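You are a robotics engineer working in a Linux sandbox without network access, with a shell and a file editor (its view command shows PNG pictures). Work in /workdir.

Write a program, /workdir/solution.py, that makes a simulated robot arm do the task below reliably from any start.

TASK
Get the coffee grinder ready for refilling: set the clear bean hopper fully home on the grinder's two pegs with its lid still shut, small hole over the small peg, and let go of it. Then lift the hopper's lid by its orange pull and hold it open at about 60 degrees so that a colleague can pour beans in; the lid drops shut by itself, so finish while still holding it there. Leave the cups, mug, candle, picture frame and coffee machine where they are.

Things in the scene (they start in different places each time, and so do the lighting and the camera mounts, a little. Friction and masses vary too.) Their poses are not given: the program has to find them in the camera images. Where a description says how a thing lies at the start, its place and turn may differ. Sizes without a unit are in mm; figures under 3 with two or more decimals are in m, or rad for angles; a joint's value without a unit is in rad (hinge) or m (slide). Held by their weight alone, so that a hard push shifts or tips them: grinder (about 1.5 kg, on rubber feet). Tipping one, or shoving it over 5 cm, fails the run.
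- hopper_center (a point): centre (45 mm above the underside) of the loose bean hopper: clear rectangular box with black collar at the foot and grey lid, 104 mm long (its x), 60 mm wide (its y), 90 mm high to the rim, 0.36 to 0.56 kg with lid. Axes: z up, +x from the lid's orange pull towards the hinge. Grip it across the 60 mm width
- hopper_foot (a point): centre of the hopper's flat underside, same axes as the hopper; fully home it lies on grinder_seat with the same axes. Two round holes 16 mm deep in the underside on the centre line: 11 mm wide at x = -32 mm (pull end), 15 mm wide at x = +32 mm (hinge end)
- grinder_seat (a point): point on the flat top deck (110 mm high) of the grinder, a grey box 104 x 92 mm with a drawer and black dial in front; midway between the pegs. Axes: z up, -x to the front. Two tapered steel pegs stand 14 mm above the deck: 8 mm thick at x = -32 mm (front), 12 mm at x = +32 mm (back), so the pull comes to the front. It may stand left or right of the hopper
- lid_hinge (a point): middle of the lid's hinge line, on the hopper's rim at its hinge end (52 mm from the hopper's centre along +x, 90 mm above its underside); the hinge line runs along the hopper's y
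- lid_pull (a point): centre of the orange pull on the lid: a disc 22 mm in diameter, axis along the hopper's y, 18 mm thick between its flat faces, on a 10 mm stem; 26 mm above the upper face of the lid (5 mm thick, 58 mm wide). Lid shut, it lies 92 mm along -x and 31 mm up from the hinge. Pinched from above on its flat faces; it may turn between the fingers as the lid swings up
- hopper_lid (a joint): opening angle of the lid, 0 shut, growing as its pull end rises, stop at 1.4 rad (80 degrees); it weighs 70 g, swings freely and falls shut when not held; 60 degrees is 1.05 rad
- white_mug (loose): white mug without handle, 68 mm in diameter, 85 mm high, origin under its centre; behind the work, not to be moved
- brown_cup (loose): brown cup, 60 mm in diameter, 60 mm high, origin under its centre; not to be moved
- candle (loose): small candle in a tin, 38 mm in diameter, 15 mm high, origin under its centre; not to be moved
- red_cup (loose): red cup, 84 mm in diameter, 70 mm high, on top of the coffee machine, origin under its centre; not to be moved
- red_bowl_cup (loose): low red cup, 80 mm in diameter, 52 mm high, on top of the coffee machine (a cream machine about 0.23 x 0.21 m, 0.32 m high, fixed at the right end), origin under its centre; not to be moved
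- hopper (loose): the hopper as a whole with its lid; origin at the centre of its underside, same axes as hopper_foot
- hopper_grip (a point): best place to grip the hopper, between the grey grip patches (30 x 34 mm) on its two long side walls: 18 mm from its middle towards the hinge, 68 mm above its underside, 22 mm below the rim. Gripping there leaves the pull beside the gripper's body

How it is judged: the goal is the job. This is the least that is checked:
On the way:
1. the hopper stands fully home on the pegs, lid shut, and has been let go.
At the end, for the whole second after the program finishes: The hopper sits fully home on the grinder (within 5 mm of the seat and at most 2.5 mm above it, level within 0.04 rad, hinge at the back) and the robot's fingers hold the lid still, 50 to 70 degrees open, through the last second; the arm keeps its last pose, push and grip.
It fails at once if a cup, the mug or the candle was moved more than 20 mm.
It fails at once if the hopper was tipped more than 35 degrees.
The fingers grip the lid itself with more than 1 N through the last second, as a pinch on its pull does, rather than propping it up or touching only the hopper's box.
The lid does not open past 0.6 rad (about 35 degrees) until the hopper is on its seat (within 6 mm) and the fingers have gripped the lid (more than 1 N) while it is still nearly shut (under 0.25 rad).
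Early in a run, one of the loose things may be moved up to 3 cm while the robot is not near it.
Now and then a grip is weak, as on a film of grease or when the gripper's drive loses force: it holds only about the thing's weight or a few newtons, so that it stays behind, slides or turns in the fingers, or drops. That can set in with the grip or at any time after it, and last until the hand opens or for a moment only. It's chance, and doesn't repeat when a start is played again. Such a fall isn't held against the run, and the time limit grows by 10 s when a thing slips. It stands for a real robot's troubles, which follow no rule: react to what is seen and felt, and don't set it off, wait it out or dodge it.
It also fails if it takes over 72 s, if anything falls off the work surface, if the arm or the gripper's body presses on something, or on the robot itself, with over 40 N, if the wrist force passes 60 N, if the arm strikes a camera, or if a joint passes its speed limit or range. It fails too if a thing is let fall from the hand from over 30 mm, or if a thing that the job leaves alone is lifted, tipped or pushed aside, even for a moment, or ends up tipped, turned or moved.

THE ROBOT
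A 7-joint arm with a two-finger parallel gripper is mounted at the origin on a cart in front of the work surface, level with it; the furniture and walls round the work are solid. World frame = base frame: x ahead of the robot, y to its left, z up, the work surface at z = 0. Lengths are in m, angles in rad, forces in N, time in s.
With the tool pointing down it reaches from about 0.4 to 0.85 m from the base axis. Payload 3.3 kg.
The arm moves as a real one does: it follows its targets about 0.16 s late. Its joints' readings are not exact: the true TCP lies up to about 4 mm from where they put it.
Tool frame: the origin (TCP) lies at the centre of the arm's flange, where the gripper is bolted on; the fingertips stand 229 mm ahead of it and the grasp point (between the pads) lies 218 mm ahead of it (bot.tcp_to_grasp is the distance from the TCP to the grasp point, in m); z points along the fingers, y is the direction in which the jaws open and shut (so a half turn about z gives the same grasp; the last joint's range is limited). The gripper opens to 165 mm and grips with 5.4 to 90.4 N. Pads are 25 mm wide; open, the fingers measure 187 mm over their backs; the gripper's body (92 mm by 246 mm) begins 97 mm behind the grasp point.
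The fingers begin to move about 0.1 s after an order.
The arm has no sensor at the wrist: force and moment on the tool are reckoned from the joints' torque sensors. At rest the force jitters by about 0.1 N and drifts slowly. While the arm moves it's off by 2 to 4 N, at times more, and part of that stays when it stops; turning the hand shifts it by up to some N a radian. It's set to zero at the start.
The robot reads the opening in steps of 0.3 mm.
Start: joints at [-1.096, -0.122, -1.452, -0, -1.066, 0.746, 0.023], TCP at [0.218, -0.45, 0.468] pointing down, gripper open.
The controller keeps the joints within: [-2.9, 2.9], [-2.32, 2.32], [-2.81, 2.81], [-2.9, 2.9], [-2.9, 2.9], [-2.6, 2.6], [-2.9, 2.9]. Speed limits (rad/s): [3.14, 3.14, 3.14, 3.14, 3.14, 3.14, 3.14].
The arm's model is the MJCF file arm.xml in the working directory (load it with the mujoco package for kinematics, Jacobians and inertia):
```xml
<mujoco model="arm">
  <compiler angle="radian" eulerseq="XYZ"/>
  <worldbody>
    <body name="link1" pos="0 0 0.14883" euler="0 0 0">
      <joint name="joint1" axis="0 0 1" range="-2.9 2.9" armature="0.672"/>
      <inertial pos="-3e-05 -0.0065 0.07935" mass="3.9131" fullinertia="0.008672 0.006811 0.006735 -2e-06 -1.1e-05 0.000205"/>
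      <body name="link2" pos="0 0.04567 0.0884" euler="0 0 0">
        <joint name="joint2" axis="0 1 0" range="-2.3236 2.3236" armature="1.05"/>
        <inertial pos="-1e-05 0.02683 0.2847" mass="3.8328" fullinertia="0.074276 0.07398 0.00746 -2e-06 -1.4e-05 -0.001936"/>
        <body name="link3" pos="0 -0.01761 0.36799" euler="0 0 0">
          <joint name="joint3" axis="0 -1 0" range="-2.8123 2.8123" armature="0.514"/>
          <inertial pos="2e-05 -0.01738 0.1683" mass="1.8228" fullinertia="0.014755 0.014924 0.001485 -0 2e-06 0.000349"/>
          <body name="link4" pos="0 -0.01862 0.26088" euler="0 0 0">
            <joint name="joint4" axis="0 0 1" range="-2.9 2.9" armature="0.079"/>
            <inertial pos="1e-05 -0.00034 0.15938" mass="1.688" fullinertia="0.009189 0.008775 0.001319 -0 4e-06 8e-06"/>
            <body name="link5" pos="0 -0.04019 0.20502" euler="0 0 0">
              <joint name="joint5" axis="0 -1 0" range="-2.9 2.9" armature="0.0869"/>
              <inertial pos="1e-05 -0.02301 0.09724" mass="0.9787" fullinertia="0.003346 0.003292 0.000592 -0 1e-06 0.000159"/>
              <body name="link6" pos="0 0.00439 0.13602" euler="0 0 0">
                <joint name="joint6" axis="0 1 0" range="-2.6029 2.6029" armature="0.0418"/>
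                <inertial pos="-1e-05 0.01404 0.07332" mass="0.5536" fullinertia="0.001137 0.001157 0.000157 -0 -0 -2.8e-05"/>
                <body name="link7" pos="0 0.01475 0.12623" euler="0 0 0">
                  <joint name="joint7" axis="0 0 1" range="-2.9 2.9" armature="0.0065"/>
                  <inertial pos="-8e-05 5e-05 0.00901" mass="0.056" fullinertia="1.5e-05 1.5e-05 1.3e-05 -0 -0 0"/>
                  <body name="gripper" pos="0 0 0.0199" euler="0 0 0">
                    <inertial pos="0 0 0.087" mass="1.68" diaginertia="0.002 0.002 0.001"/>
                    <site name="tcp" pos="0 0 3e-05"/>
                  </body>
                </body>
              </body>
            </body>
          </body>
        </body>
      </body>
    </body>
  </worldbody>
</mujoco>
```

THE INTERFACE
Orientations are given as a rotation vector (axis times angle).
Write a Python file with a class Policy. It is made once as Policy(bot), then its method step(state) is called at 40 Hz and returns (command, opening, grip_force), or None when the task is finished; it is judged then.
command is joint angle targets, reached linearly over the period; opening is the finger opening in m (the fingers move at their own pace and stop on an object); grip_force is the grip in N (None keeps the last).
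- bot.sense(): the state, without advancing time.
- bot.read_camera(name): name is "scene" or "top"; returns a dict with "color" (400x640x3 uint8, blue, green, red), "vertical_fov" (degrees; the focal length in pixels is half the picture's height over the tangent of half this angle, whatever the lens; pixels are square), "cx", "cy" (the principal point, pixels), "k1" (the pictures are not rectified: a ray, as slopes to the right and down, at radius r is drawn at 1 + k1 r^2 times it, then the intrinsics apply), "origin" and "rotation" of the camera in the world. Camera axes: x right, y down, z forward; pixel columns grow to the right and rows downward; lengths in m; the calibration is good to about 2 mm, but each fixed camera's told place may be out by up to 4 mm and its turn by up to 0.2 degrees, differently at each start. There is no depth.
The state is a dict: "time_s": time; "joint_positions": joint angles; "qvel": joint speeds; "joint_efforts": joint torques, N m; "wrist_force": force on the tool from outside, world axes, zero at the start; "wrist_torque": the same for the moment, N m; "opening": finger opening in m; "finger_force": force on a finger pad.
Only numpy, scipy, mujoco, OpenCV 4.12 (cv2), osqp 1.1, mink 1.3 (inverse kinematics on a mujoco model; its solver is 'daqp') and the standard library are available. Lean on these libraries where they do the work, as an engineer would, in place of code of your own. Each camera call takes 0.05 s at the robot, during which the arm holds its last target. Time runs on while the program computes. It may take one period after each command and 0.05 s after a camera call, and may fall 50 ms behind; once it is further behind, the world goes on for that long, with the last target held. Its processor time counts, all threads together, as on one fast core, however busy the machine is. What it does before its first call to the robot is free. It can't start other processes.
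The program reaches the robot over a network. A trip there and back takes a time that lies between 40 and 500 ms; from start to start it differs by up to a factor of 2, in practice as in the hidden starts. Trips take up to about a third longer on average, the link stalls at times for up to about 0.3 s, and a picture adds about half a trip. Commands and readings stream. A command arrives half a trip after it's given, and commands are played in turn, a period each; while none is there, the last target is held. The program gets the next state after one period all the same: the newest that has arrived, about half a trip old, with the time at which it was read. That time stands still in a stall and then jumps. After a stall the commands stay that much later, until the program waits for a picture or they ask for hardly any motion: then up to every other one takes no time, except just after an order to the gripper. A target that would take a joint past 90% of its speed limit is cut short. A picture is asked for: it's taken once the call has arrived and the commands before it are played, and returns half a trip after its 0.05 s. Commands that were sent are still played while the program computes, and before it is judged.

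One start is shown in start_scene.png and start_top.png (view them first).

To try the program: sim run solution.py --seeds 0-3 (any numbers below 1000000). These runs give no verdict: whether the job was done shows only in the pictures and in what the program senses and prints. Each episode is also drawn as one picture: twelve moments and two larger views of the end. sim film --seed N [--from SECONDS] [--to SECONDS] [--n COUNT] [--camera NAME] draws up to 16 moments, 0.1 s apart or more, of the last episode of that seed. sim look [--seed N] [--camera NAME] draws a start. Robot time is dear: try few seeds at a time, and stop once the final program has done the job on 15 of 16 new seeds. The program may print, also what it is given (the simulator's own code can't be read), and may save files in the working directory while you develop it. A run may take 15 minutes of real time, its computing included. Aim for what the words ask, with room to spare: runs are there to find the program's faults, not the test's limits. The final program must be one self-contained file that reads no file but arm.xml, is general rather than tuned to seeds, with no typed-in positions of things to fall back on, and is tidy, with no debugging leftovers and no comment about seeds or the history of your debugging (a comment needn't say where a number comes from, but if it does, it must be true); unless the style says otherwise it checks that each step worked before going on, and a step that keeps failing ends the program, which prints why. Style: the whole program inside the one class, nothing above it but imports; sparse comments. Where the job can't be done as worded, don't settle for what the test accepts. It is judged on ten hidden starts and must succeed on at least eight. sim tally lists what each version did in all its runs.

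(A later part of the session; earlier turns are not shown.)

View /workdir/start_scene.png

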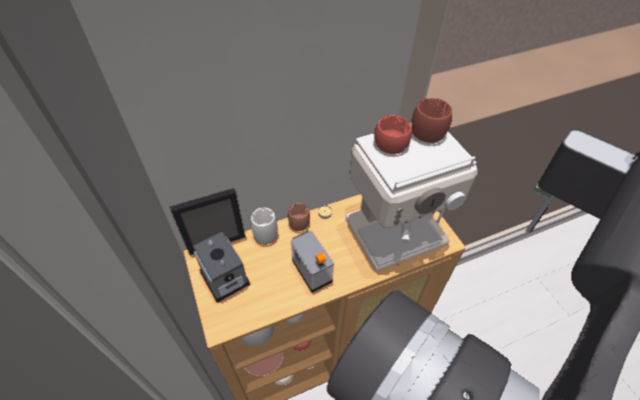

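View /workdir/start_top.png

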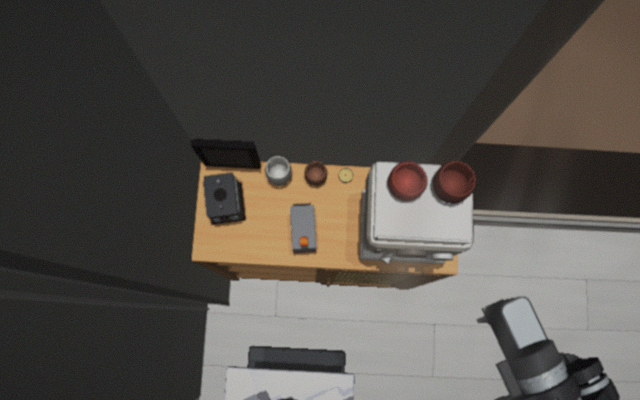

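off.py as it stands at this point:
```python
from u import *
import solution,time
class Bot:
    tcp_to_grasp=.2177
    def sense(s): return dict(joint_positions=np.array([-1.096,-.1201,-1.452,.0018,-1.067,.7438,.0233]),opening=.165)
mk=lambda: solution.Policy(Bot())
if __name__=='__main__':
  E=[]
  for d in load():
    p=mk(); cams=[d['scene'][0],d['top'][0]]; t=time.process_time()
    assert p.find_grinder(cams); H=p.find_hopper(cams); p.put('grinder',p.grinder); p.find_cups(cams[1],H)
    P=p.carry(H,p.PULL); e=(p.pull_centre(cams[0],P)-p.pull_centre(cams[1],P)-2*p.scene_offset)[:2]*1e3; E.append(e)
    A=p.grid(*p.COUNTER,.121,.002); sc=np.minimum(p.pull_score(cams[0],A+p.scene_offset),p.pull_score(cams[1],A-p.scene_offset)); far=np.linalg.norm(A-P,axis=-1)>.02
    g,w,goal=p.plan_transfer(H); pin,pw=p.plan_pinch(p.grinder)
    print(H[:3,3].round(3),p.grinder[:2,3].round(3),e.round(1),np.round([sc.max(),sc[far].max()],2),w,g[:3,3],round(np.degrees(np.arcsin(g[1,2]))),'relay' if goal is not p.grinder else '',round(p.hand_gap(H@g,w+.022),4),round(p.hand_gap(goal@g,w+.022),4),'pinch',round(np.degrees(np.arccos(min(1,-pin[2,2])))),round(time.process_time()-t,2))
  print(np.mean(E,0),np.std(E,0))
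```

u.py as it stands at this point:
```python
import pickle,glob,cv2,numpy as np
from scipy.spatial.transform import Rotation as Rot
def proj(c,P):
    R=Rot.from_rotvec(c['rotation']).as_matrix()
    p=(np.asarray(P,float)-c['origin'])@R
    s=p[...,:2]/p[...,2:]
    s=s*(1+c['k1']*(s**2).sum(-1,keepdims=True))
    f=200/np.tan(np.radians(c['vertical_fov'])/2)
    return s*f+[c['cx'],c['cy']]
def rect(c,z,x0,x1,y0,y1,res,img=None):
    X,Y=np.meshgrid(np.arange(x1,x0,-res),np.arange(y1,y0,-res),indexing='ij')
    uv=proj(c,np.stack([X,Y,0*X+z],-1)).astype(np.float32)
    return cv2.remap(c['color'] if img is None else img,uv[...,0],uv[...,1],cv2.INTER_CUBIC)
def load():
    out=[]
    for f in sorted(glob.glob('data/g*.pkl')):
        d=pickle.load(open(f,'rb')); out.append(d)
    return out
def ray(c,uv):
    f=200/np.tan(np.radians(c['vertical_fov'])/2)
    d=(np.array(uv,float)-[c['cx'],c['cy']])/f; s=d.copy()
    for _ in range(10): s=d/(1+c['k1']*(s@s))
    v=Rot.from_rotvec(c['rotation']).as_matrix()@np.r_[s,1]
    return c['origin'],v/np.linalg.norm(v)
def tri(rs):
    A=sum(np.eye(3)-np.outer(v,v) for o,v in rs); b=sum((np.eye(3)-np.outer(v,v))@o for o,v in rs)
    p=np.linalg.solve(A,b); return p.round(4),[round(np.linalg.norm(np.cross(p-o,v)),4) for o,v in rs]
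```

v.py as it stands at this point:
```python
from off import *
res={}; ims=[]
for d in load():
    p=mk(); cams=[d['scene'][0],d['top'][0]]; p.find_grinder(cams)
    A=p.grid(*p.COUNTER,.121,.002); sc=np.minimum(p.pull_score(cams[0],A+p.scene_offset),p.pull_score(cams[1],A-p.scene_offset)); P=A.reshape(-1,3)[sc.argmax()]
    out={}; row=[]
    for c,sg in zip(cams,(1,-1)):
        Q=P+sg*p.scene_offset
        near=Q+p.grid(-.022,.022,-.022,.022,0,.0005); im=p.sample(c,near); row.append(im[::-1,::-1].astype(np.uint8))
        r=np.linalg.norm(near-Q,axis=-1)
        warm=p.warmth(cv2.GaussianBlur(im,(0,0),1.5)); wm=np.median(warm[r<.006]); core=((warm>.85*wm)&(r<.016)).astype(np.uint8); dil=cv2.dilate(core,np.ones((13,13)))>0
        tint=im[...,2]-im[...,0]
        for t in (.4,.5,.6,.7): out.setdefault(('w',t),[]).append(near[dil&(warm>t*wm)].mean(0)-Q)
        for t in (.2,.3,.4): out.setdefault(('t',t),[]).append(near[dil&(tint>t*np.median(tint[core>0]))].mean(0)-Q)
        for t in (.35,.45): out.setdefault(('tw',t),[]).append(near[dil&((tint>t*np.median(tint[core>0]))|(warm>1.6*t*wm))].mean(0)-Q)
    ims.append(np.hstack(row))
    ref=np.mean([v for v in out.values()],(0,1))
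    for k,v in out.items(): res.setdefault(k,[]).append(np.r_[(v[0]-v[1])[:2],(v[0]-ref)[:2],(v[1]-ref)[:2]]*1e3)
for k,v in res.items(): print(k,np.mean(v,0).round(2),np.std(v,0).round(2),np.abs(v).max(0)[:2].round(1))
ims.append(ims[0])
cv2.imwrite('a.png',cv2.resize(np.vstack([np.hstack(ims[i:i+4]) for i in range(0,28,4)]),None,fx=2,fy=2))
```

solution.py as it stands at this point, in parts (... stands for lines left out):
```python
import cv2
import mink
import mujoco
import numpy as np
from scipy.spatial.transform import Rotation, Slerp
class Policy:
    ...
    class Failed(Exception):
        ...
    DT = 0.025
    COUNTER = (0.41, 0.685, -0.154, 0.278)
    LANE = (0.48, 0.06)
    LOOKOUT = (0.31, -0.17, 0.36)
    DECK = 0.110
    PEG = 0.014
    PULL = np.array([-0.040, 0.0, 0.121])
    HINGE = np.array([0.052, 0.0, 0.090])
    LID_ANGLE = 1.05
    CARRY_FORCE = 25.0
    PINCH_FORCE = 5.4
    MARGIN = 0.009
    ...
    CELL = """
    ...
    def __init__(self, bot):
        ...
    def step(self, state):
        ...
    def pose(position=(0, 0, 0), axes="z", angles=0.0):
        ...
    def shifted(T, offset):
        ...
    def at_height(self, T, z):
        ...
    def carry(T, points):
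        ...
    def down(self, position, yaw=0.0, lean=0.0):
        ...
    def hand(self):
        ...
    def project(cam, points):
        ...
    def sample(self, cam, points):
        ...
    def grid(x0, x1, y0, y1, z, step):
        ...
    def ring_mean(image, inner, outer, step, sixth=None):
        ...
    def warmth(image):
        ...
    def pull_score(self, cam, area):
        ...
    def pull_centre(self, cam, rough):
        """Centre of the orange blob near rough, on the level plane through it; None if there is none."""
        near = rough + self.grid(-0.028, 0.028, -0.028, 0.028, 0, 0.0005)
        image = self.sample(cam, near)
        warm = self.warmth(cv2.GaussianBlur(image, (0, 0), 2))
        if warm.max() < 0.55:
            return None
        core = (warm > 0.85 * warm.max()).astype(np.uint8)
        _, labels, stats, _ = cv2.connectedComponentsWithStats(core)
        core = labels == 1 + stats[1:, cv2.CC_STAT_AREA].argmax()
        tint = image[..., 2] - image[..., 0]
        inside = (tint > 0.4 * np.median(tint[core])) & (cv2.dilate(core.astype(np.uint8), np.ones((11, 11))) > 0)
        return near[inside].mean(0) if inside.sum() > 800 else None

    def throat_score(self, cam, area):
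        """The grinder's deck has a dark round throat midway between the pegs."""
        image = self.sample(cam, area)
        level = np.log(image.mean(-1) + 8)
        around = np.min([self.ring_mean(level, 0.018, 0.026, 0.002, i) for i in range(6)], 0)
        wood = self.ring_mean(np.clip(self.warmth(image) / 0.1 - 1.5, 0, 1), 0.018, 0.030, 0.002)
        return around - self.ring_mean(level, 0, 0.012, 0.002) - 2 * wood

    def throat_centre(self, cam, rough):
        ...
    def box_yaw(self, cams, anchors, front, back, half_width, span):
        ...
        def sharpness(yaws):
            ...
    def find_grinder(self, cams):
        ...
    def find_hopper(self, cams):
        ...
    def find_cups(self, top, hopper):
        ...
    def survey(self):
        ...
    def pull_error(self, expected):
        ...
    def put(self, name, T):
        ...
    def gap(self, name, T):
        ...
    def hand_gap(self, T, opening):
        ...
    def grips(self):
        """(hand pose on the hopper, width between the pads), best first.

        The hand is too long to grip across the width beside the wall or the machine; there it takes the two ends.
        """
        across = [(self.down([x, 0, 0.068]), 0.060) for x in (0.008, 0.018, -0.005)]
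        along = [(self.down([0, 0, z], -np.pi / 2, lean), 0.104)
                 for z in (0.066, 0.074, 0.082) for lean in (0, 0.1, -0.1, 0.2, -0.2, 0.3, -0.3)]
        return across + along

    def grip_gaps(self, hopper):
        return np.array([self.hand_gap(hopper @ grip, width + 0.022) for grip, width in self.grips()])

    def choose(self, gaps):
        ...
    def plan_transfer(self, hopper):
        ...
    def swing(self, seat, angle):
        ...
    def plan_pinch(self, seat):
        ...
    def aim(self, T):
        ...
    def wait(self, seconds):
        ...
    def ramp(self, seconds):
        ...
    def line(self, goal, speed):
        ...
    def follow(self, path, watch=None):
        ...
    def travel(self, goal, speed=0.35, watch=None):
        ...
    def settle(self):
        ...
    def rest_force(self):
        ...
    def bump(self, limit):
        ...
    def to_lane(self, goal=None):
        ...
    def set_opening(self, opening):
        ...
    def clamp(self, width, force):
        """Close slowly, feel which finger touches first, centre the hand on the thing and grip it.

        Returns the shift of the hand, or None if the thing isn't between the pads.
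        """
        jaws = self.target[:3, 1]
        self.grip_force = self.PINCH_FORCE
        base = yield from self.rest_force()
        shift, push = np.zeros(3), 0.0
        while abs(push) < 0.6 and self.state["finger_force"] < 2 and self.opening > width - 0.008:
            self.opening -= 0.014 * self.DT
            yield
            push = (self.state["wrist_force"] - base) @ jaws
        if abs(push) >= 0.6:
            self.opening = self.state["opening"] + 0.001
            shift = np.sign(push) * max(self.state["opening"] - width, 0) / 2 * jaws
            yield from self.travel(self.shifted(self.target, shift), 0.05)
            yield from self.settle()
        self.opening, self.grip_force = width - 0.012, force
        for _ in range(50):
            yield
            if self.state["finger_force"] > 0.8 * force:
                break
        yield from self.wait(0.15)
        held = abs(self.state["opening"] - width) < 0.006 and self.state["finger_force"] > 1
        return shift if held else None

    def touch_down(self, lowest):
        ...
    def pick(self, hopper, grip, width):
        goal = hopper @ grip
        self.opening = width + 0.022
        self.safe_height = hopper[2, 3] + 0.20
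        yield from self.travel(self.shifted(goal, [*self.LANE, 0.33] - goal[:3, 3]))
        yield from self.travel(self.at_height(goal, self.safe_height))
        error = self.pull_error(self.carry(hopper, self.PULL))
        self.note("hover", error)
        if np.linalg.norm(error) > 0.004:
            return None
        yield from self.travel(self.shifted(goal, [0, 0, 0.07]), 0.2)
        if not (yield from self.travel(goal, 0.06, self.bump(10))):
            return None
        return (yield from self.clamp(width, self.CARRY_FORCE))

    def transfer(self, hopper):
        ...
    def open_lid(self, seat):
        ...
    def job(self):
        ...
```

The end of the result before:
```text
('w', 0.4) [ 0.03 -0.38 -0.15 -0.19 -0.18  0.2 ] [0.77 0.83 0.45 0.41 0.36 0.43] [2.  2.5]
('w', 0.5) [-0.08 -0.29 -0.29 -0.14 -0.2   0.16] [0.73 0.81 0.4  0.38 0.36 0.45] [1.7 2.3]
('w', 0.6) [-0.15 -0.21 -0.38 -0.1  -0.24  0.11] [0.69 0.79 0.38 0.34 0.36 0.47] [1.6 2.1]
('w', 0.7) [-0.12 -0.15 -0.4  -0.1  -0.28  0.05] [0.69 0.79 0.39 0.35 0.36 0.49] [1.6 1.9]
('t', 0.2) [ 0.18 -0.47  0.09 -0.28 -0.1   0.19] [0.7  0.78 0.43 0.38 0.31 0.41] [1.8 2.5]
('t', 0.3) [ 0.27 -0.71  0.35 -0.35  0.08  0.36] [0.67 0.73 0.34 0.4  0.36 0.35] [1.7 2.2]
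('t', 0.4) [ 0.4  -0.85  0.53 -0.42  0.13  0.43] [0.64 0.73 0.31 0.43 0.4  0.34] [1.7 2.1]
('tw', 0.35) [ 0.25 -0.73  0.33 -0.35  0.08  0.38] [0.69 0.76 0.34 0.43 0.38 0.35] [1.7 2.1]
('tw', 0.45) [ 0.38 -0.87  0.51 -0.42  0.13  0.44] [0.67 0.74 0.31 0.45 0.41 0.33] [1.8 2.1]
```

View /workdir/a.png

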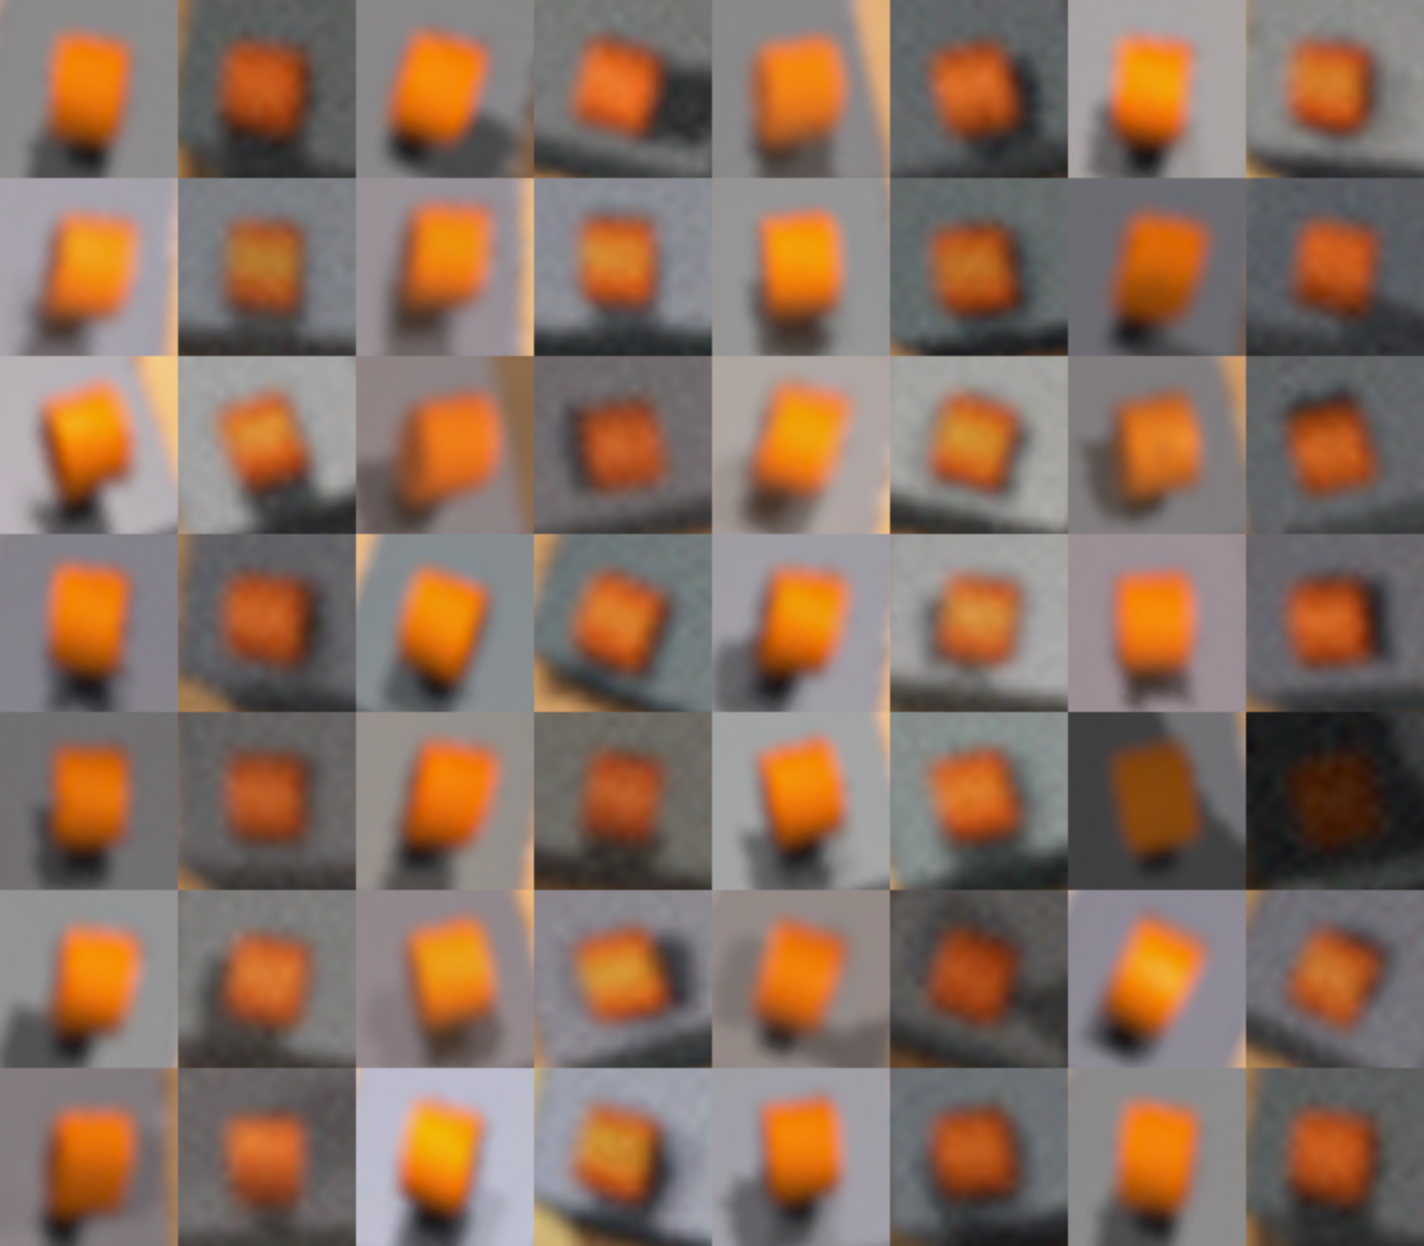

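```bash
cd /workdir; python - <<'E'
s=open('solution.py').read()
a=s.index("        near = rough + self.grid(-0.028, 0.028"); b=s.index("    def throat_score")
s=s[:a]+'''        area = rough + self.grid(-0.03, 0.03, -0.03, 0.03, 0, 0.002)
        score = self.pull_score(cam, area) * (np.linalg.norm(area - rough, axis=-1) < 0.02)
        if score.max() < 0.3:
            return None
        near = self.grid(-0.022, 0.022, -0.022, 0.022, 0, 0.0005)
        radius = np.linalg.norm(near, axis=-1)
        near += area.reshape(-1, 3)[score.argmax()]
        warm = self.warmth(cv2.GaussianBlur(self.sample(cam, near), (0, 0), 1.5))
        warm /= np.median(warm[radius < 0.006])
        core = cv2.dilate(((warm > 0.85) & (radius < 0.016)).astype(np.uint8), np.ones((13, 13)))
        return near[(core > 0) & (warm > 0.6)].mean(0)

'''+s[b:]
open('solution.py','w').write(s)
E
python off.py | tail -10; cat solution.py devtail.py > dev.py; sim run dev.py --seeds 0
```

```text
[0.482 0.172 0.   ] [0.517 0.016] [ 0.6 -0.8] [0.7  0.12] 0.104 [0.    0.    0.066] 0  0.0464 0.05 pinch 0 0.16
[0.497 0.206 0.   ] [ 0.487 -0.061] [-0.   0.5] [0.72 0.12] 0.104 [0.    0.    0.066] 0  0.0123 0.029 pinch 4 0.15
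[0.539 0.037 0.   ] [0.512 0.195] [-0.3 -1.3] [0.59 0.16] 0.104 [0.    0.    0.066] 6  0.0109 0.0384 pinch 29 0.16
[0.513 0.186 0.   ] [ 0.517 -0.042] [ 0.2 -1. ] [0.66 0.1 ] 0.104 [0.    0.    0.066] 0  0.0296 0.0463 pinch 1 0.16
[0.497 0.017 0.   ] [0.493 0.14 ] [-0.3 -0.5] [0.68 0.11] 0.104 [0.    0.    0.066] 0  0.05 0.05 pinch 3 0.16
[ 0.524 -0.043  0.   ] [0.489 0.169] [-0.6  1.5] [0.65 0.11] 0.104 [0.    0.    0.066] 0  0.0291 0.0494 pinch 16 0.15
[ 0.521 -0.025  0.   ] [0.488 0.121] [-1.2 -0.2] [0.58 0.11] 0.104 [0.    0.    0.066] 0  0.0233 0.05 pinch 0 0.16
[0.521 0.16  0.   ] [ 0.532 -0.012] [-1.   0.4] [0.68 0.11] 0.104 [0.    0.    0.066] 0  0.0252 0.044 pinch 0 0.16
[0.495 0.199 0.   ] [ 0.494 -0.012] [ 0.6 -0.9] [0.74 0.11] 0.104 [0.    0.    0.066] 0  0.0194 0.05 pinch 0 0.15
[-0.16200916 -0.19783981] [0.70077562 0.79055563]
seed 0: ran (6.61 s, 0.1 s of it while the program computed)
  peaks (forces smoothed over 0.04 s; joint_speed as a share of its limit): {'wrist_N': 34.16, 'joint_speed': 0.6}
  printed:
    1.2 plan [0.5028 0.0265 0.    ] [0.5178 0.1596 0.11  ] [0.    0.    0.066] [ 0. -0. -1.] 0.104 [0.5178 0.1596 0.11  ] | F [-1.7  2.   0.3] w 0.1652 ff 0.0
    3.4 hover [ 0.0006 -0.0004  0.    ] | F [-0.3  0.2 -3.2] w 0.1259 ff 0.0
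    5.1 picked None | F [-6.5 -0.  23. ] w 0.1259 ff 12.9
    Giving up: pick
    tag 518_160
seed 0 drawn, picture: /workdir/pics/film_30_0.png
1 run
```

View /workdir/pics/film_30_0.png

```bash
cd /workdir; cat > lg.py <<'E'
import pickle,sys,numpy as np
np.set_printoptions(linewidth=200,suppress=True)
d=pickle.load(open(f'runs/{sys.argv[1]}.pkl','rb')); L=d['log']; st=int(sys.argv[4]) if len(sys.argv)>4 else 1
for r in L[(L[:,0]>=float(sys.argv[2]))&(L[:,0]<=float(sys.argv[3]))][::st]:
    print(f'{r[0]:.2f}',(r[1:4]*1e3).round(1),((r[4:7]-r[1:4])*1e3).round(1),'F',r[7:10].round(1),'M',r[10:13].round(2),(r[13:15]*1e3).round(1),round(r[15],1))
E
python lg.py 518_160 4.4 6 2
```

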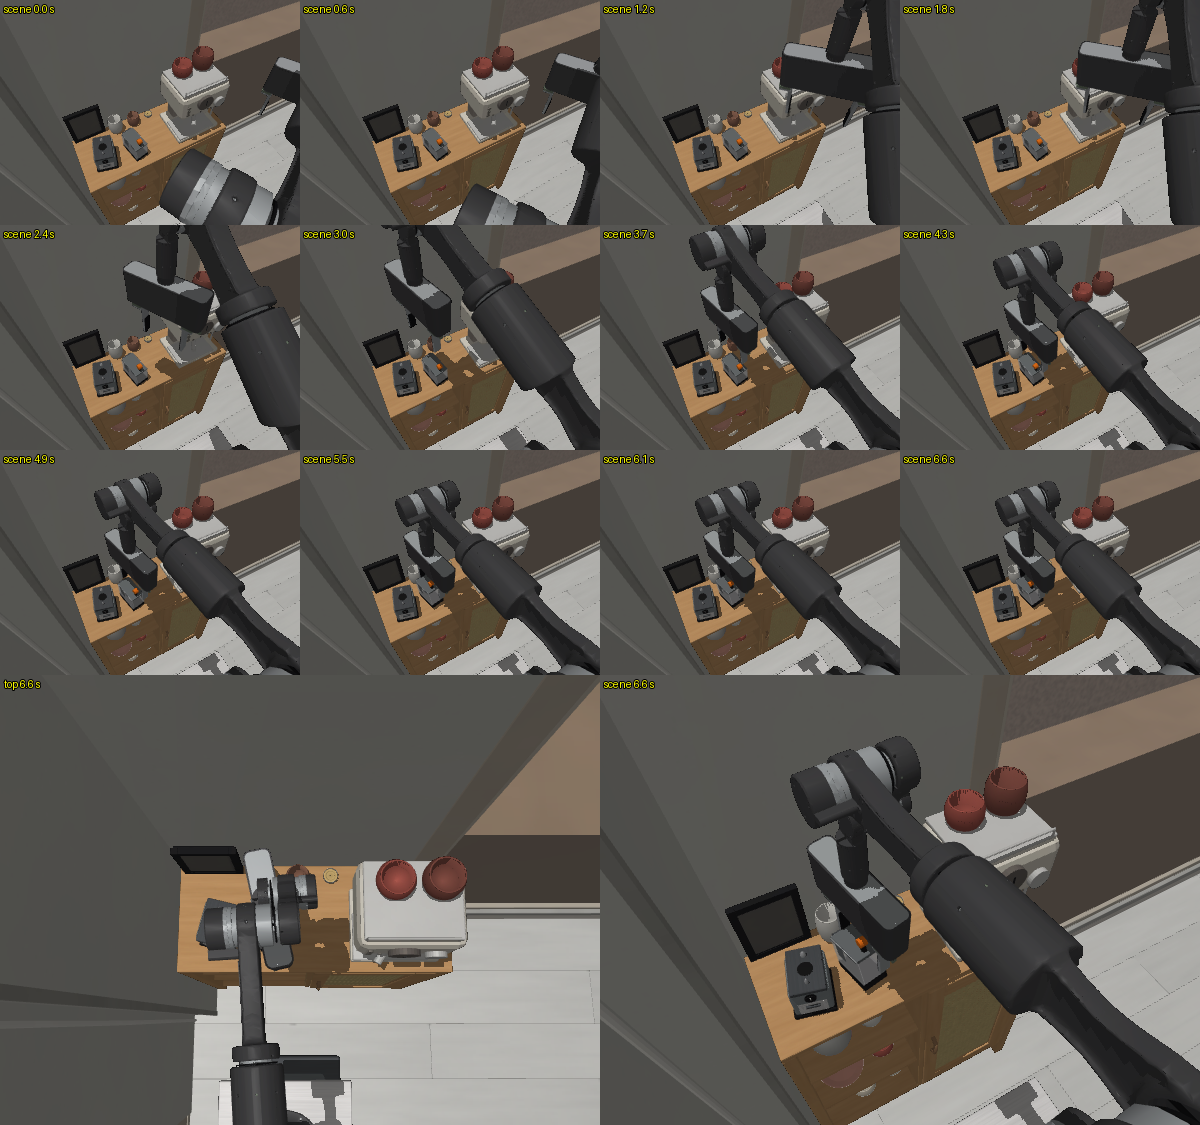

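```text
4.40 [502.4  26.2 137.5] [ 0.5  0.3 -3.4] F [-0.5 -0.5 -3.5] M [-0.05 -0.08  0.02] [125.9 126. ] 0.0
4.46 [502.7  26.3 136.7] [ 0.1  0.2 -4. ] F [ 0.2 -0.3 -2.6] M [-0.02 -0.16  0.02] [125.9 126. ] 0.0
4.51 [503.   26.3 136.3] [-0.1  0.2 -5.5] F [ 0.1 -0.5 -2. ] M [-0.05 -0.11  0.03] [125.9 126. ] 0.0
4.56 [503.2  26.4 135.8] [-0.3  0.1 -7.4] F [ 0.1 -0.3 -1.8] M [-0.03 -0.11  0.02] [125.9 126. ] 0.0
4.61 [503.3  26.5 135.1] [-0.4  0.  -9.4] F [-0.5 -0.2 -1.5] M [-0.01 -0.02  0.01] [125.9 126. ] 0.0
4.66 [503.2  26.5 134. ] [ -0.4   0.  -11.5] F [-0.7 -0.4 -1.5] M [-0.05  0.03  0.01] [125.9 126. ] 0.0
4.71 [503.2  26.5 132.4] [ -0.4  -0.  -13.5] F [-0.2  0.  -0.5] M [ 0.04 -0.01  0.  ] [125.9 126. ] 0.0
4.76 [503.2  26.6 130.5] [ -0.3  -0.1 -15.5] F [ 0.2 -0.4 -1.7] M [-0.04 -0.13  0.02] [125.9 126. ] 0.0
4.81 [503.1  26.6 128.1] [ -0.3  -0.1 -17.2] F [-0.6 -0.1 -1.1] M [0.01 0.03 0.01] [125.9 126. ] 0.0
4.86 [503.1  26.6 125.2] [ -0.3  -0.1 -18.7] F [-0.3 -0.7 -1.4] M [-0.1  -0.04  0.02] [125.9 126. ] 0.0
4.91 [503.   26.6 122. ] [ -0.2  -0.1 -19.9] F [-0.3  0.  -1.3] M [ 0.03 -0.02  0.01] [125.9 126. ] 0.0
4.96 [503.   26.6 118.4] [ -0.1  -0.1 -20.7] F [-0.8  0.5 -2.1] M [ 0.11  0.02 -0.02] [125.9 126. ] 0.0
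5.01 [502.9  26.6 114.5] [ -0.1  -0.1 -21.2] F [-0.9  0.1 -1.9] M [ 0.03  0.05 -0.  ] [125.9 126. ] 0.0
5.06 [502.9  26.6 110.4] [ -0.1  -0.1 -21.3] F [ 0.7 -0.3 -0.8] M [-0.03 -0.16  0.01] [125.9 126. ] 0.0
5.11 [503.6  26.6 106.9] [ -0.8  -0.1 -19.9] F [-6.5 -0.  23. ] M [ 0.49 -0.71  0.02] [125.9 126. ] 12.9
```

```bash
cd /workdir; cat > sn.py <<'E'
import sys
from u import *
def sheet(tags,out='a.png',k=5,cols=4):
    o=[]
    for t in tags:
      d=pickle.load(open(f'runs/{t}.pkl','rb'))
      for s in d['snaps']:
        c=s['scene']; u,v=proj(c,s['hand'][:3,3]).astype(int); u=min(max(u,45),595);v=min(max(v,40),345)
        im=cv2.resize((255*(c['color'][v-35:v+50,u-40:u+40]/255)**.75).astype(np.uint8),None,fx=k,fy=k,interpolation=2)
        cv2.putText(im,f"{t} {s['name']} {s['state']['time_s']:.1f}",(3,15),0,.5,(0,255,0)); o.append(im)
    while len(o)%cols: o.append(0*o[0])
    cv2.imwrite(out,np.vstack([np.hstack(o[i:i+cols]) for i in range(0,len(o),cols)]))
if __name__=='__main__': sheet(sys.argv[1:])
E
python -c "
from sn import *
sheet(['518_160'],k=10,cols=1)"; sim film --seed 0 --from 4.9 --to 5.7 --n 4
```

View /workdir/a.png

```text
picture: /workdir/pics/part_0_0.png
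```

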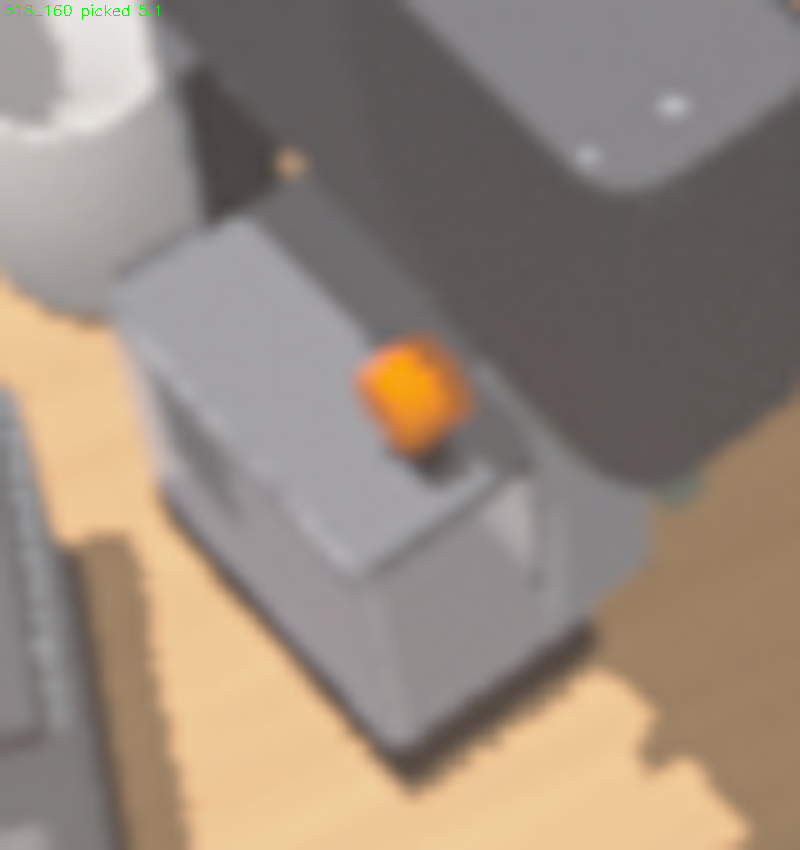

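```bash
cd /workdir; cat > v.py <<'E'
from off import *
acc=[[],[]]
for d in load():
    p=mk(); cams=[d['scene'][0],d['top'][0]]; p.find_grinder(cams); H=p.find_hopper(cams)
    for i,sg in enumerate((1,-1)):
        im=p.sample(cams[i],p.carry(H,p.grid(-.08,.08,-.05,.05,.095,.0002))+sg*p.scene_offset); acc[i].append(im/im[400:500,200:300].mean()*140)
o=np.hstack([np.clip(np.median(a,0),0,255).astype(np.uint8)[::-1,::-1] for a in acc]).copy()
for x in (-60,-52,-40,52,56,60,64): cv2.line(o,(0,400-5*x),(170,400-5*x),(0,255,0)); cv2.line(o,(500,400-5*x),(670,400-5*x),(0,255,0)); cv2.putText(o,str(x),(0,398-5*x),0,.5,(0,255,0))
cv2.imwrite('a.png',o)
d=pickle.load(open('runs/518_160.pkl','rb')); c=d['snaps'][0]['scene']
P=p.carry(p.pose([.5028,.0265,0],'z',np.radians(11.7)),p.PULL)+d['off']; print(p.pull_centre(c,P)-P,d['off'],d['snaps'][0]['state'])
E
python v.py
```

View /workdir/a.png

View /workdir/pics/part_0_0.png

```text
Traceback (most recent call last):
  File "/workdir/v.py", line 11, in <module>
    P=p.carry(p.pose([.5028,.0265,0],'z',np.radians(11.7)),p.PULL)+d['off']; print(p.pull_centre(c,P)-P,d['off'],d['snaps'][0]['state'])
                                                                                   ~~~~~~~~~~~~~~~~~~^~
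TypeError: unsupported operand type(s) for -: 'NoneType' and 'float'
```

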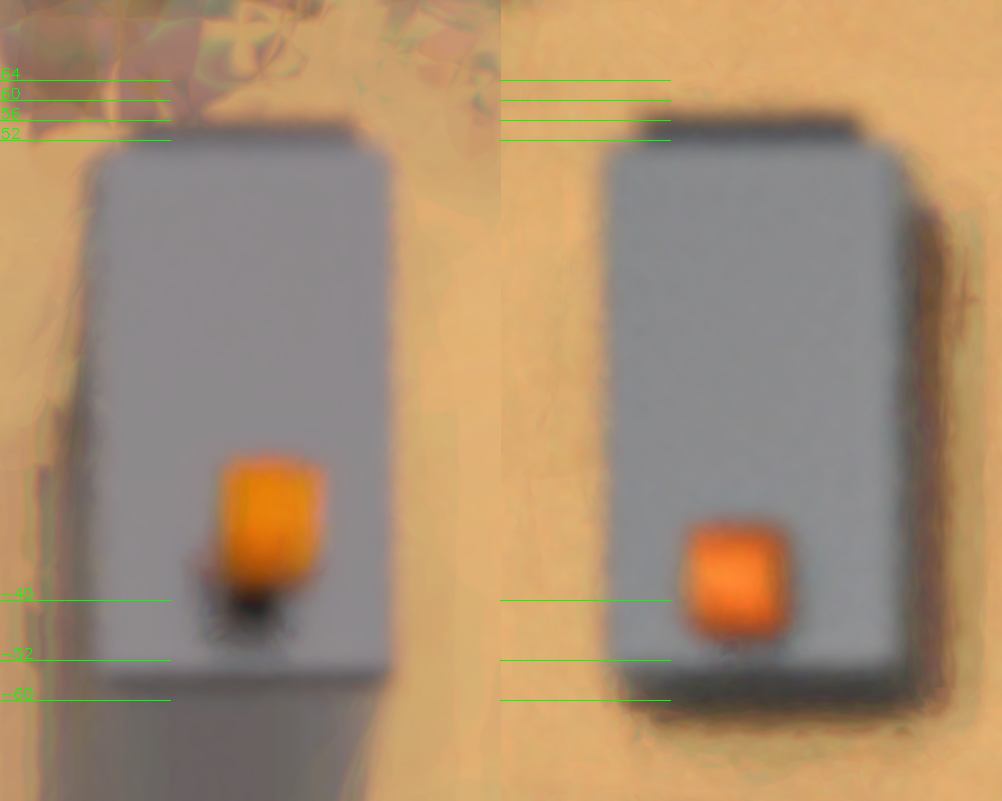

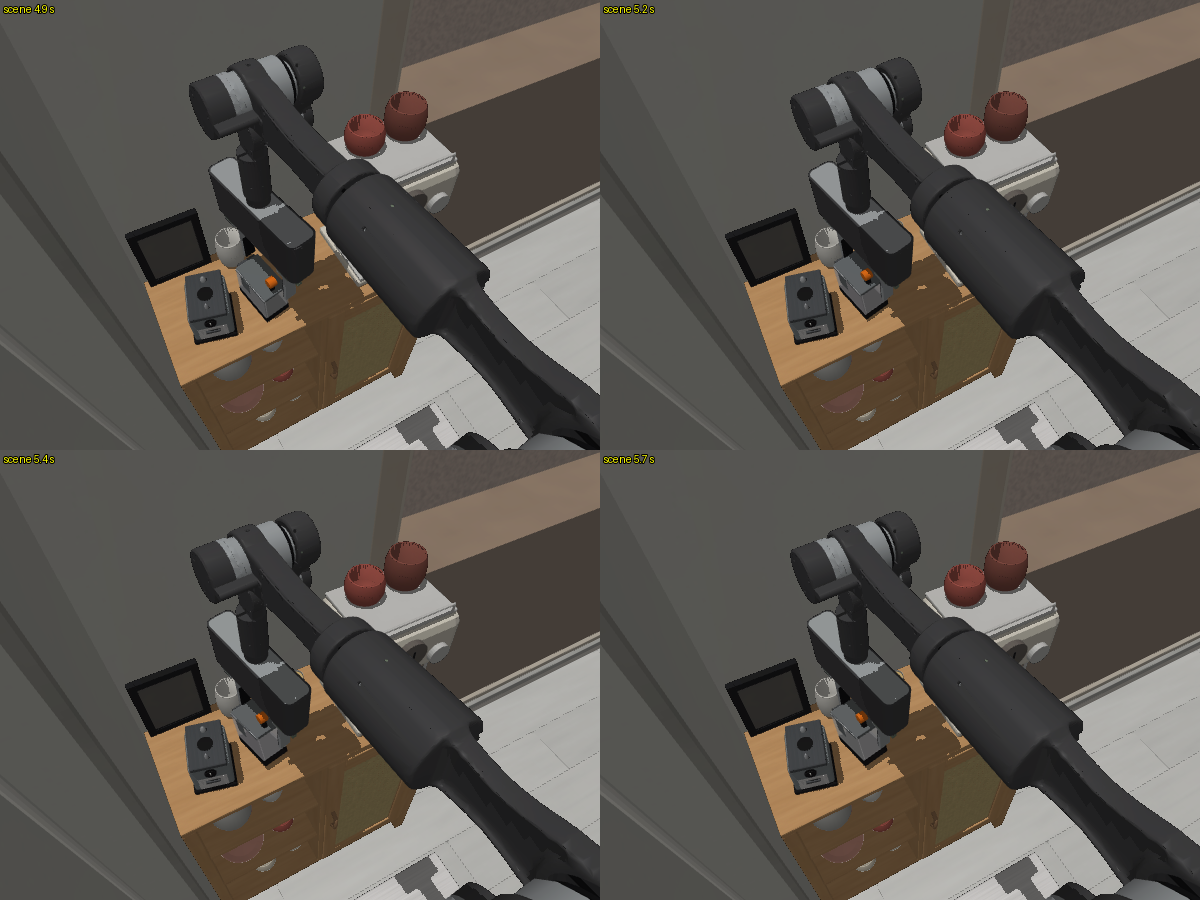

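```bash
cd /workdir; python - <<'E'
s=open('solution.py').read()
s=s.replace("self.down([0, 0, z], -np.pi / 2, lean), 0.104)","self.down([0.0025, 0, z], -np.pi / 2, lean), 0.109)")
s=s.replace("width + 0.022","width + 0.028")
s=s.replace("self.travel(goal, 0.06, self.bump(10))","self.travel(goal, 0.025, self.bump(7))").replace("self.shifted(goal, [0, 0, 0.07]), 0.2","self.at_height(goal, hopper[2, 3] + 0.113), 0.1")
s=s.replace("width - 0.008:","width - 0.012:").replace("width - 0.012, force","width - 0.016, force").replace("- width) < 0.006","- width) < 0.008")
open('solution.py','w').write(s)
E
cat solution.py devtail.py > dev.py; sim run dev.py --seeds 0; python sn.py 518_160; python lg.py 518_160 6 12 3
```

View /workdir/a.png

```text
seed 0: ran (15.83 s, 0.1 s of it while the program computed)
  peaks (forces smoothed over 0.04 s; joint_speed as a share of its limit): {'wrist_N': 11.5, 'joint_speed': 0.6}
  printed:
    1.2 plan [0.5028 0.0265 0.    ] [0.5178 0.1596 0.11  ] [0.0025 0.     0.066 ] [ 0. -0. -1.] 0.109 [0.5178 0.1596 0.11  ] | F [-1.7  2.   0.3] w 0.1652 ff 0.0
    3.4 hover [ 0.0006 -0.0004  0.    ] | F [-0.2  0.2 -3.1] w 0.137 ff 0.0
    9.3 picked [0.0092 0.0019 0.    ] | F [-0.2 -0.1 -1.2] w 0.1054 ff 24.9
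    10.3 lifted | F [ 0.3 -0.3 -3.8] w 0.1054 ff 24.9
    13.3 above | F [ 2.7 -2.  -4.1] w 0.1054 ff 24.9
    14.3 contact 0.0141 | F [ 1.1 -0.8  3.8] w 0.1054 ff 25.0
    Giving up: seat
    tag 518_160
seed 0 drawn, picture: /workdir/pics/film_31_0.png
1 run
6.00 [505.3  27.   92.7] [ -0.   -0.  -10.1] F [ 0.9  0.4 -1.1] M [ 0.08 -0.19 -0.01] [137. 137.] 0.0
6.08 [505.3  27.   89.7] [ 0.   0.  -9.9] F [ 0.4  1.1 -1.6] M [ 0.21 -0.18 -0.06] [137. 137.] 0.0
6.16 [505.3  27.   86.4] [ 0.  -0.  -9.2] F [ 0.4  1.3 -1.9] M [ 0.22 -0.17 -0.07] [137. 137.] 0.0
6.22 [505.2  27.   83.8] [ 0.1 -0.  -9. ] F [ 1.1 -0.3 -1.9] M [-0.03 -0.3   0.01] [137. 137.] 0.0
6.31 [505.2  27.   80.7] [ 0.1 -0.  -8. ] F [ 0.8  0.9 -1.7] M [ 0.18 -0.24 -0.05] [137. 137.] 0.0
6.38 [505.3  27.   78.1] [-0.  -0.  -7.3] F [ 1.4  0.7 -1. ] M [ 0.14 -0.3  -0.03] [137. 137.] 0.0
6.46 [505.3  27.   75.7] [ 0.  -0.  -6.3] F [ 0.8  0.7 -0.7] M [ 0.15 -0.17 -0.05] [137. 137.] 0.0
6.53 [505.3  27.   73.5] [ 0.  -0.  -5.4] F [ 0.7  0.1 -0.8] M [ 0.05 -0.16  0.  ] [137. 137.] 0.0
6.61 [505.3  27.   71.6] [ 0.  -0.  -4.4] F [ 0.4  0.5 -0.7] M [ 0.11 -0.1  -0.03] [137. 137.] 0.0
6.68 [505.3  27.   70. ] [ 0.  -0.  -3.4] F [ 0.3  1.3 -0.7] M [ 0.24 -0.06 -0.06] [137. 137.] 0.0
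6.76 [505.3  27.   68.7] [-0.  -0.  -2.5] F [-0.1  1.5 -0.9] M [ 0.29 -0.03 -0.07] [137. 137.] 0.0
6.83 [505.3  27.   67.7] [ 0.  -0.  -1.6] F [-0.4  1.4 -1.4] M [ 0.23 -0.02 -0.06] [137. 137.] 0.0
6.91 [505.3  27.   66.9] [ 0.  -0.  -0.9] F [-0.4  1.8 -0.8] M [ 0.32  0.03 -0.09] [137. 137.] 0.0
6.98 [505.3  27.   66.5] [-0.  -0.  -0.5] F [-0.7  1.7 -0.9] M [ 0.31  0.06 -0.09] [137. 137.] 0.0
7.06 [505.3  27.   66.2] [-0.  -0.  -0.2] F [-0.7  1.5 -1.1] M [ 0.26  0.06 -0.08] [137. 137.] 0.0
7.13 [505.3  27.   66.1] [ 0.  -0.  -0.1] F [-0.8  1.7 -0.9] M [ 0.31  0.08 -0.08] [137.  136.7] 0.0
7.21 [505.3  27.   66.1] [-0.  -0.  -0.1] F [-0.7  1.7 -0.9] M [ 0.31  0.06 -0.08] [137.  135.6] 0.0
7.28 [505.3  27.   66. ] [-0. -0. -0.] F [-0.5  1.8 -0.9] M [ 0.32  0.04 -0.09] [137.  134.6] 0.0
7.36 [505.3  27.   66. ] [-0. -0. -0.] F [-0.6  1.6 -1. ] M [ 0.3   0.04 -0.09] [136.7 133.5] 0.0
7.43 [505.3  27.   66. ] [ 0. -0. -0.] F [-0.5  1.5 -1. ] M [ 0.27  0.04 -0.08] [135.8 132.5] 0.0
7.51 [505.3  27.   66. ] [ 0. -0. -0.] F [-0.5  1.7 -1. ] M [ 0.29  0.03 -0.07] [134.8 131.4] 0.0
7.58 [505.3  27.   66. ] [-0. -0. -0.] F [-0.4  1.6 -1. ] M [ 0.31  0.02 -0.08] [133.6 130.4] 0.0
7.66 [505.3  27.   66. ] [-0. -0. -0.] F [-0.4  1.7 -1. ] M [ 0.29 -0.   -0.08] [132.7 129.3] 0.0
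7.73 [505.3  27.   66. ] [-0. -0. -0.] F [-0.3  1.7 -1. ] M [ 0.31  0.   -0.08] [131.4 128.3] 0.0
7.81 [505.3  27.   66. ] [-0. -0. -0.] F [-0.3  1.7 -1.1] M [ 0.32 -0.01 -0.09] [130.5 127.2] 0.0
7.88 [505.3  27.   66. ] [-0. -0. -0.] F [-0.4  1.6 -1. ] M [ 0.3   0.   -0.08] [129.6 126.2] 0.0
7.96 [505.3  27.   66. ] [-0. -0.  0.] F [-0.4  1.7 -1. ] M [ 0.3   0.   -0.09] [128.3 125.1] 0.0
8.03 [505.5  27.   66. ] [-0.2 -0.   0. ] F [ 0.5  1.9 -1.2] M [ 0.37 -0.14 -0.09] [127.4 128.7] 0.2
8.11 [506.   27.2  66.1] [ 0.3 -0.  -0.1] F [ 1.6  2.4 -1.7] M [ 0.44 -0.34 -0.1 ] [126.2 128.7] 0.5
8.18 [506.3  27.5  66.1] [ 1.9  0.1 -0.1] F [ 1.7  2.1 -1.6] M [ 0.37 -0.41 -0.13] [125.2 128.7] 0.7
8.26 [505.5  27.5  65.8] [5.2 0.6 0.2] F [-0.4  1.5 -0.3] M [ 0.28  0.04 -0.07] [128.  128.7] 0.0
8.33 [505.3  27.6  64.8] [7.7 1.  1.2] F [-0.6  0.7  0.3] M [ 0.18  0.11 -0.05] [128.6 128.7] 0.0
8.41 [505.2  27.6  64. ] [9.  1.3 2. ] F [-1.1  0.8 -0.2] M [ 0.18  0.15 -0.05] [128.6 128.7] 0.0
8.48 [507.1  27.8  64.2] [7.4 1.1 1.8] F [ 0.   0.3 -0.2] M [ 0.07 -0.02 -0.02] [128.6 128.7] 0.0
8.56 [511.   28.3  64.7] [3.4 0.6 1.3] F [-0.4  1.5 -0. ] M [ 0.28  0.09 -0.07] [128.6 128.7] 0.0
8.63 [513.8  28.6  65.3] [0.6 0.3 0.7] F [ 0.2  0.1 -1. ] M [ 0.03 -0.04 -0.  ] [128.6 128.7] 0.0
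8.71 [514.2  28.7  65.5] [0.3 0.2 0.5] F [-0.3  0.2 -0.9] M [0.07 0.   0.  ] [128.6 128.7] 0.0
8.78 [514.3  28.8  65.6] [0.2 0.2 0.4] F [-0.1  0.2 -1. ] M [ 0.05 -0.02 -0.02] [128.6 128.7] 0.0
8.86 [514.4  28.8  65.8] [0.1 0.1 0.2] F [-0.2  0.3 -0.9] M [ 0.07 -0.02 -0.01] [128.6  93. ] 0.0
8.93 [514.4  28.9  65.9] [0.  0.  0.1] F [-0.3  0.3 -1. ] M [ 0.07 -0.01 -0.01] [128.6  93. ] 0.0
9.01 [514.5  28.9  66. ] [-0.  0.  0.] F [-0.4  0.1 -0.9] M [ 0.03  0.02 -0.  ] [126.8  93. ] 0.0
9.08 [514.5  28.9  66. ] [-0.  0.  0.] F [-0.5  0.  -0.9] M [0.02 0.04 0.01] [112.2  93. ] 0.0
9.16 [514.9  28.9  66.1] [-0.5 -0.  -0.1] F [-0.4  0.3 -1.2] M [ 0.07 -0.19 -0.04] [105.4  93. ] 25.0
9.23 [514.9  28.9  66. ] [-0.5 -0.  -0. ] F [-0.2  0.  -1.5] M [ 0.09 -0.16  0.  ] [105.4  93. ] 24.9
9.45 [514.9  28.9  66.1] [-0.5  0.   0.1] F [-0.  -0.  -1.4] M [ 0.09 -0.18 -0.  ] [105.4  93. ] 24.9
9.55 [514.9  28.9  66. ] [-0.4  0.   2. ] F [ 0.1 -0.  -1.4] M [ 0.08 -0.24  0.  ] [105.4  93. ] 24.9
9.62 [514.9  28.9  66. ] [-0.4  0.   5.9] F [ 0.3  0.  -1.4] M [ 0.08 -0.26  0.01] [105.4  93. ] 24.9
9.70 [514.9  28.9  66.1] [-0.4  0.  10.4] F [ 0.6 -0.  -3.3] M [ 0.07 -0.31  0.  ] [105.4  93. ] 24.9
9.78 [514.1  29.   66.6] [ 0.3 -0.1 13.3] F [-0.1 -0.7 -5. ] M [-0.14 -0.06  0.04] [105.4  93. ] 24.9
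9.85 [513.4  28.9  68.4] [ 1.1 -0.  12.5] F [ 0.7 -0.4 -4.5] M [-0.1  -0.13  0.01] [105.4  93. ] 24.9
9.93 [513.5  28.9  72.1] [1.  0.  8.9] F [ 0.2 -1.  -2.5] M [-0.2   0.02  0.06] [105.4  93. ] 24.9
10.00 [514.2  28.9  76.1] [ 0.3 -0.   4.9] F [-0.6 -1.9 -3.4] M [-0.35  0.07  0.1 ] [105.4  93. ] 24.9
10.07 [514.6  29.   78.8] [-0.1 -0.1  2.2] F [-0.4 -0.2 -3.7] M [-0.06  0.02  0.01] [105.4  93. ] 24.9
10.14 [514.6  29.   79.9] [-0.1 -0.1  1.1] F [ 0.2  0.4 -3.4] M [ 0.05 -0.05 -0.03] [105.4  93. ] 24.9
10.22 [514.4  29.   80.4] [ 0.1 -0.   0.6] F [ 0.2 -0.1 -4. ] M [-0.06 -0.07  0.01] [105.4  93. ] 24.9
10.30 [514.3  29.   80.6] [ 0.1 -0.1  0.4] F [ 0.4 -0.2 -3.9] M [-0.05 -0.09  0.  ] [105.4  93. ] 24.9
10.55 [514.4  29.   80.9] [ 0.1 -0.1  0.3] F [ 0.2  0.1 -3.9] M [ 0.   -0.06 -0.01] [105.4  93. ] 24.9
10.62 [514.4  29.   80.9] [ 0.1 -0.1  2.4] F [ 0.3  0.1 -3.8] M [-0.   -0.07 -0.01] [105.4  93. ] 24.9
10.70 [514.4  29.   81. ] [ 0.  -0.1  8.3] F [ 0.4  0.1 -3.9] M [-0.   -0.08 -0.  ] [105.4  93. ] 24.9
10.78 [514.3  29.   81.4] [ 0.2 -0.1 18.3] F [ 0.1  0.1 -4.2] M [-0.   -0.02 -0.01] [105.4  93. ] 24.9
10.85 [514.   28.9  83.5] [ 0.5 -0.  30.6] F [-0.   0.6 -4.4] M [ 0.09  0.02 -0.04] [105.4  93. ] 24.9
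10.92 [513.7  28.9  87.9] [ 0.7 -0.  43.4] F [ 0.3  0.9 -6.3] M [ 0.12 -0.11 -0.04] [105.4  93. ] 24.9
10.99 [513.8  29.   96.7] [ 0.6 -0.1 53. ] F [ 1.1  0.6 -7.5] M [ 0.06 -0.34 -0.03] [105.4  93. ] 24.9
11.07 [514.2  29.  111.1] [ 0.3 -0.1 56.4] F [-0.9  0.1 -7.4] M [-0.02  0.   -0.  ] [105.4  93. ] 24.9
11.15 [514.7  29.  127.2] [-0.3 -0.1 55.8] F [-0.7 -0.2 -6.3] M [-0.07 -0.01  0.02] [105.4  93. ] 24.9
11.22 [515.1  29.  144.7] [-0.7 -0.1 50. ] F [-0.3 -0.2 -5.7] M [-0.06 -0.06  0.01] [105.4  93. ] 24.9
11.30 [515.4  29.1 162.2] [-1.  -0.2 40. ] F [-1.3  0.2 -4.6] M [ 0.03  0.13 -0.01] [105.4  93. ] 24.9
11.38 [515.7  29.1 177.9] [-1.2 -0.1 27.5] F [-0.5  0.1 -3.3] M [ 0.02  0.05 -0.  ] [105.4  93. ] 24.9
11.45 [515.8  29.1 190.6] [-1.3 -0.2 15.4] F [ 0.6  0.1 -4.1] M [-0.01 -0.21 -0.02] [105.4  93. ] 24.9
11.53 [515.6  29.1 199.1] [-1.1  0.3  6.9] F [ 0.2  0.9 -3.5] M [ 0.15 -0.12 -0.05] [105.4  93. ] 24.9
11.60 [515.2  29.  203.4] [-0.3  3.6  2.6] F [ 0.3  0.9 -3.5] M [ 0.13 -0.12 -0.05] [105.4  93. ] 24.9
11.68 [514.6  29.  205.1] [ 1.1 11.   0.9] F [ 0.2  0.5 -4.5] M [ 0.09 -0.1  -0.03] [105.4  93. ] 24.9
11.75 [514.4  29.1 205.9] [ 2.7 22.7  0.1] F [ 0.7 -1.7 -4.8] M [-0.18 -0.16 -0.01] [105.4  93. ] 24.9
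11.82 [514.5  32.1 206.5] [ 4.3 35.2 -0.5] F [ 1.1 -0.6 -4.9] M [-0.08 -0.31 -0.03] [105.4  93. ] 24.9
11.90 [514.8  38.5 206.8] [ 6.1 46.9 -0.8] F [ 2.6 -1.7 -5.2] M [-0.25 -0.53  0.01] [105.4  93. ] 24.9
11.97 [515.1  48.7 206.8] [ 7.9 55.6 -0.8] F [ 0.7 -2.  -5.5] M [-0.28 -0.22  0.03] [105.4  93. ] 24.9
```

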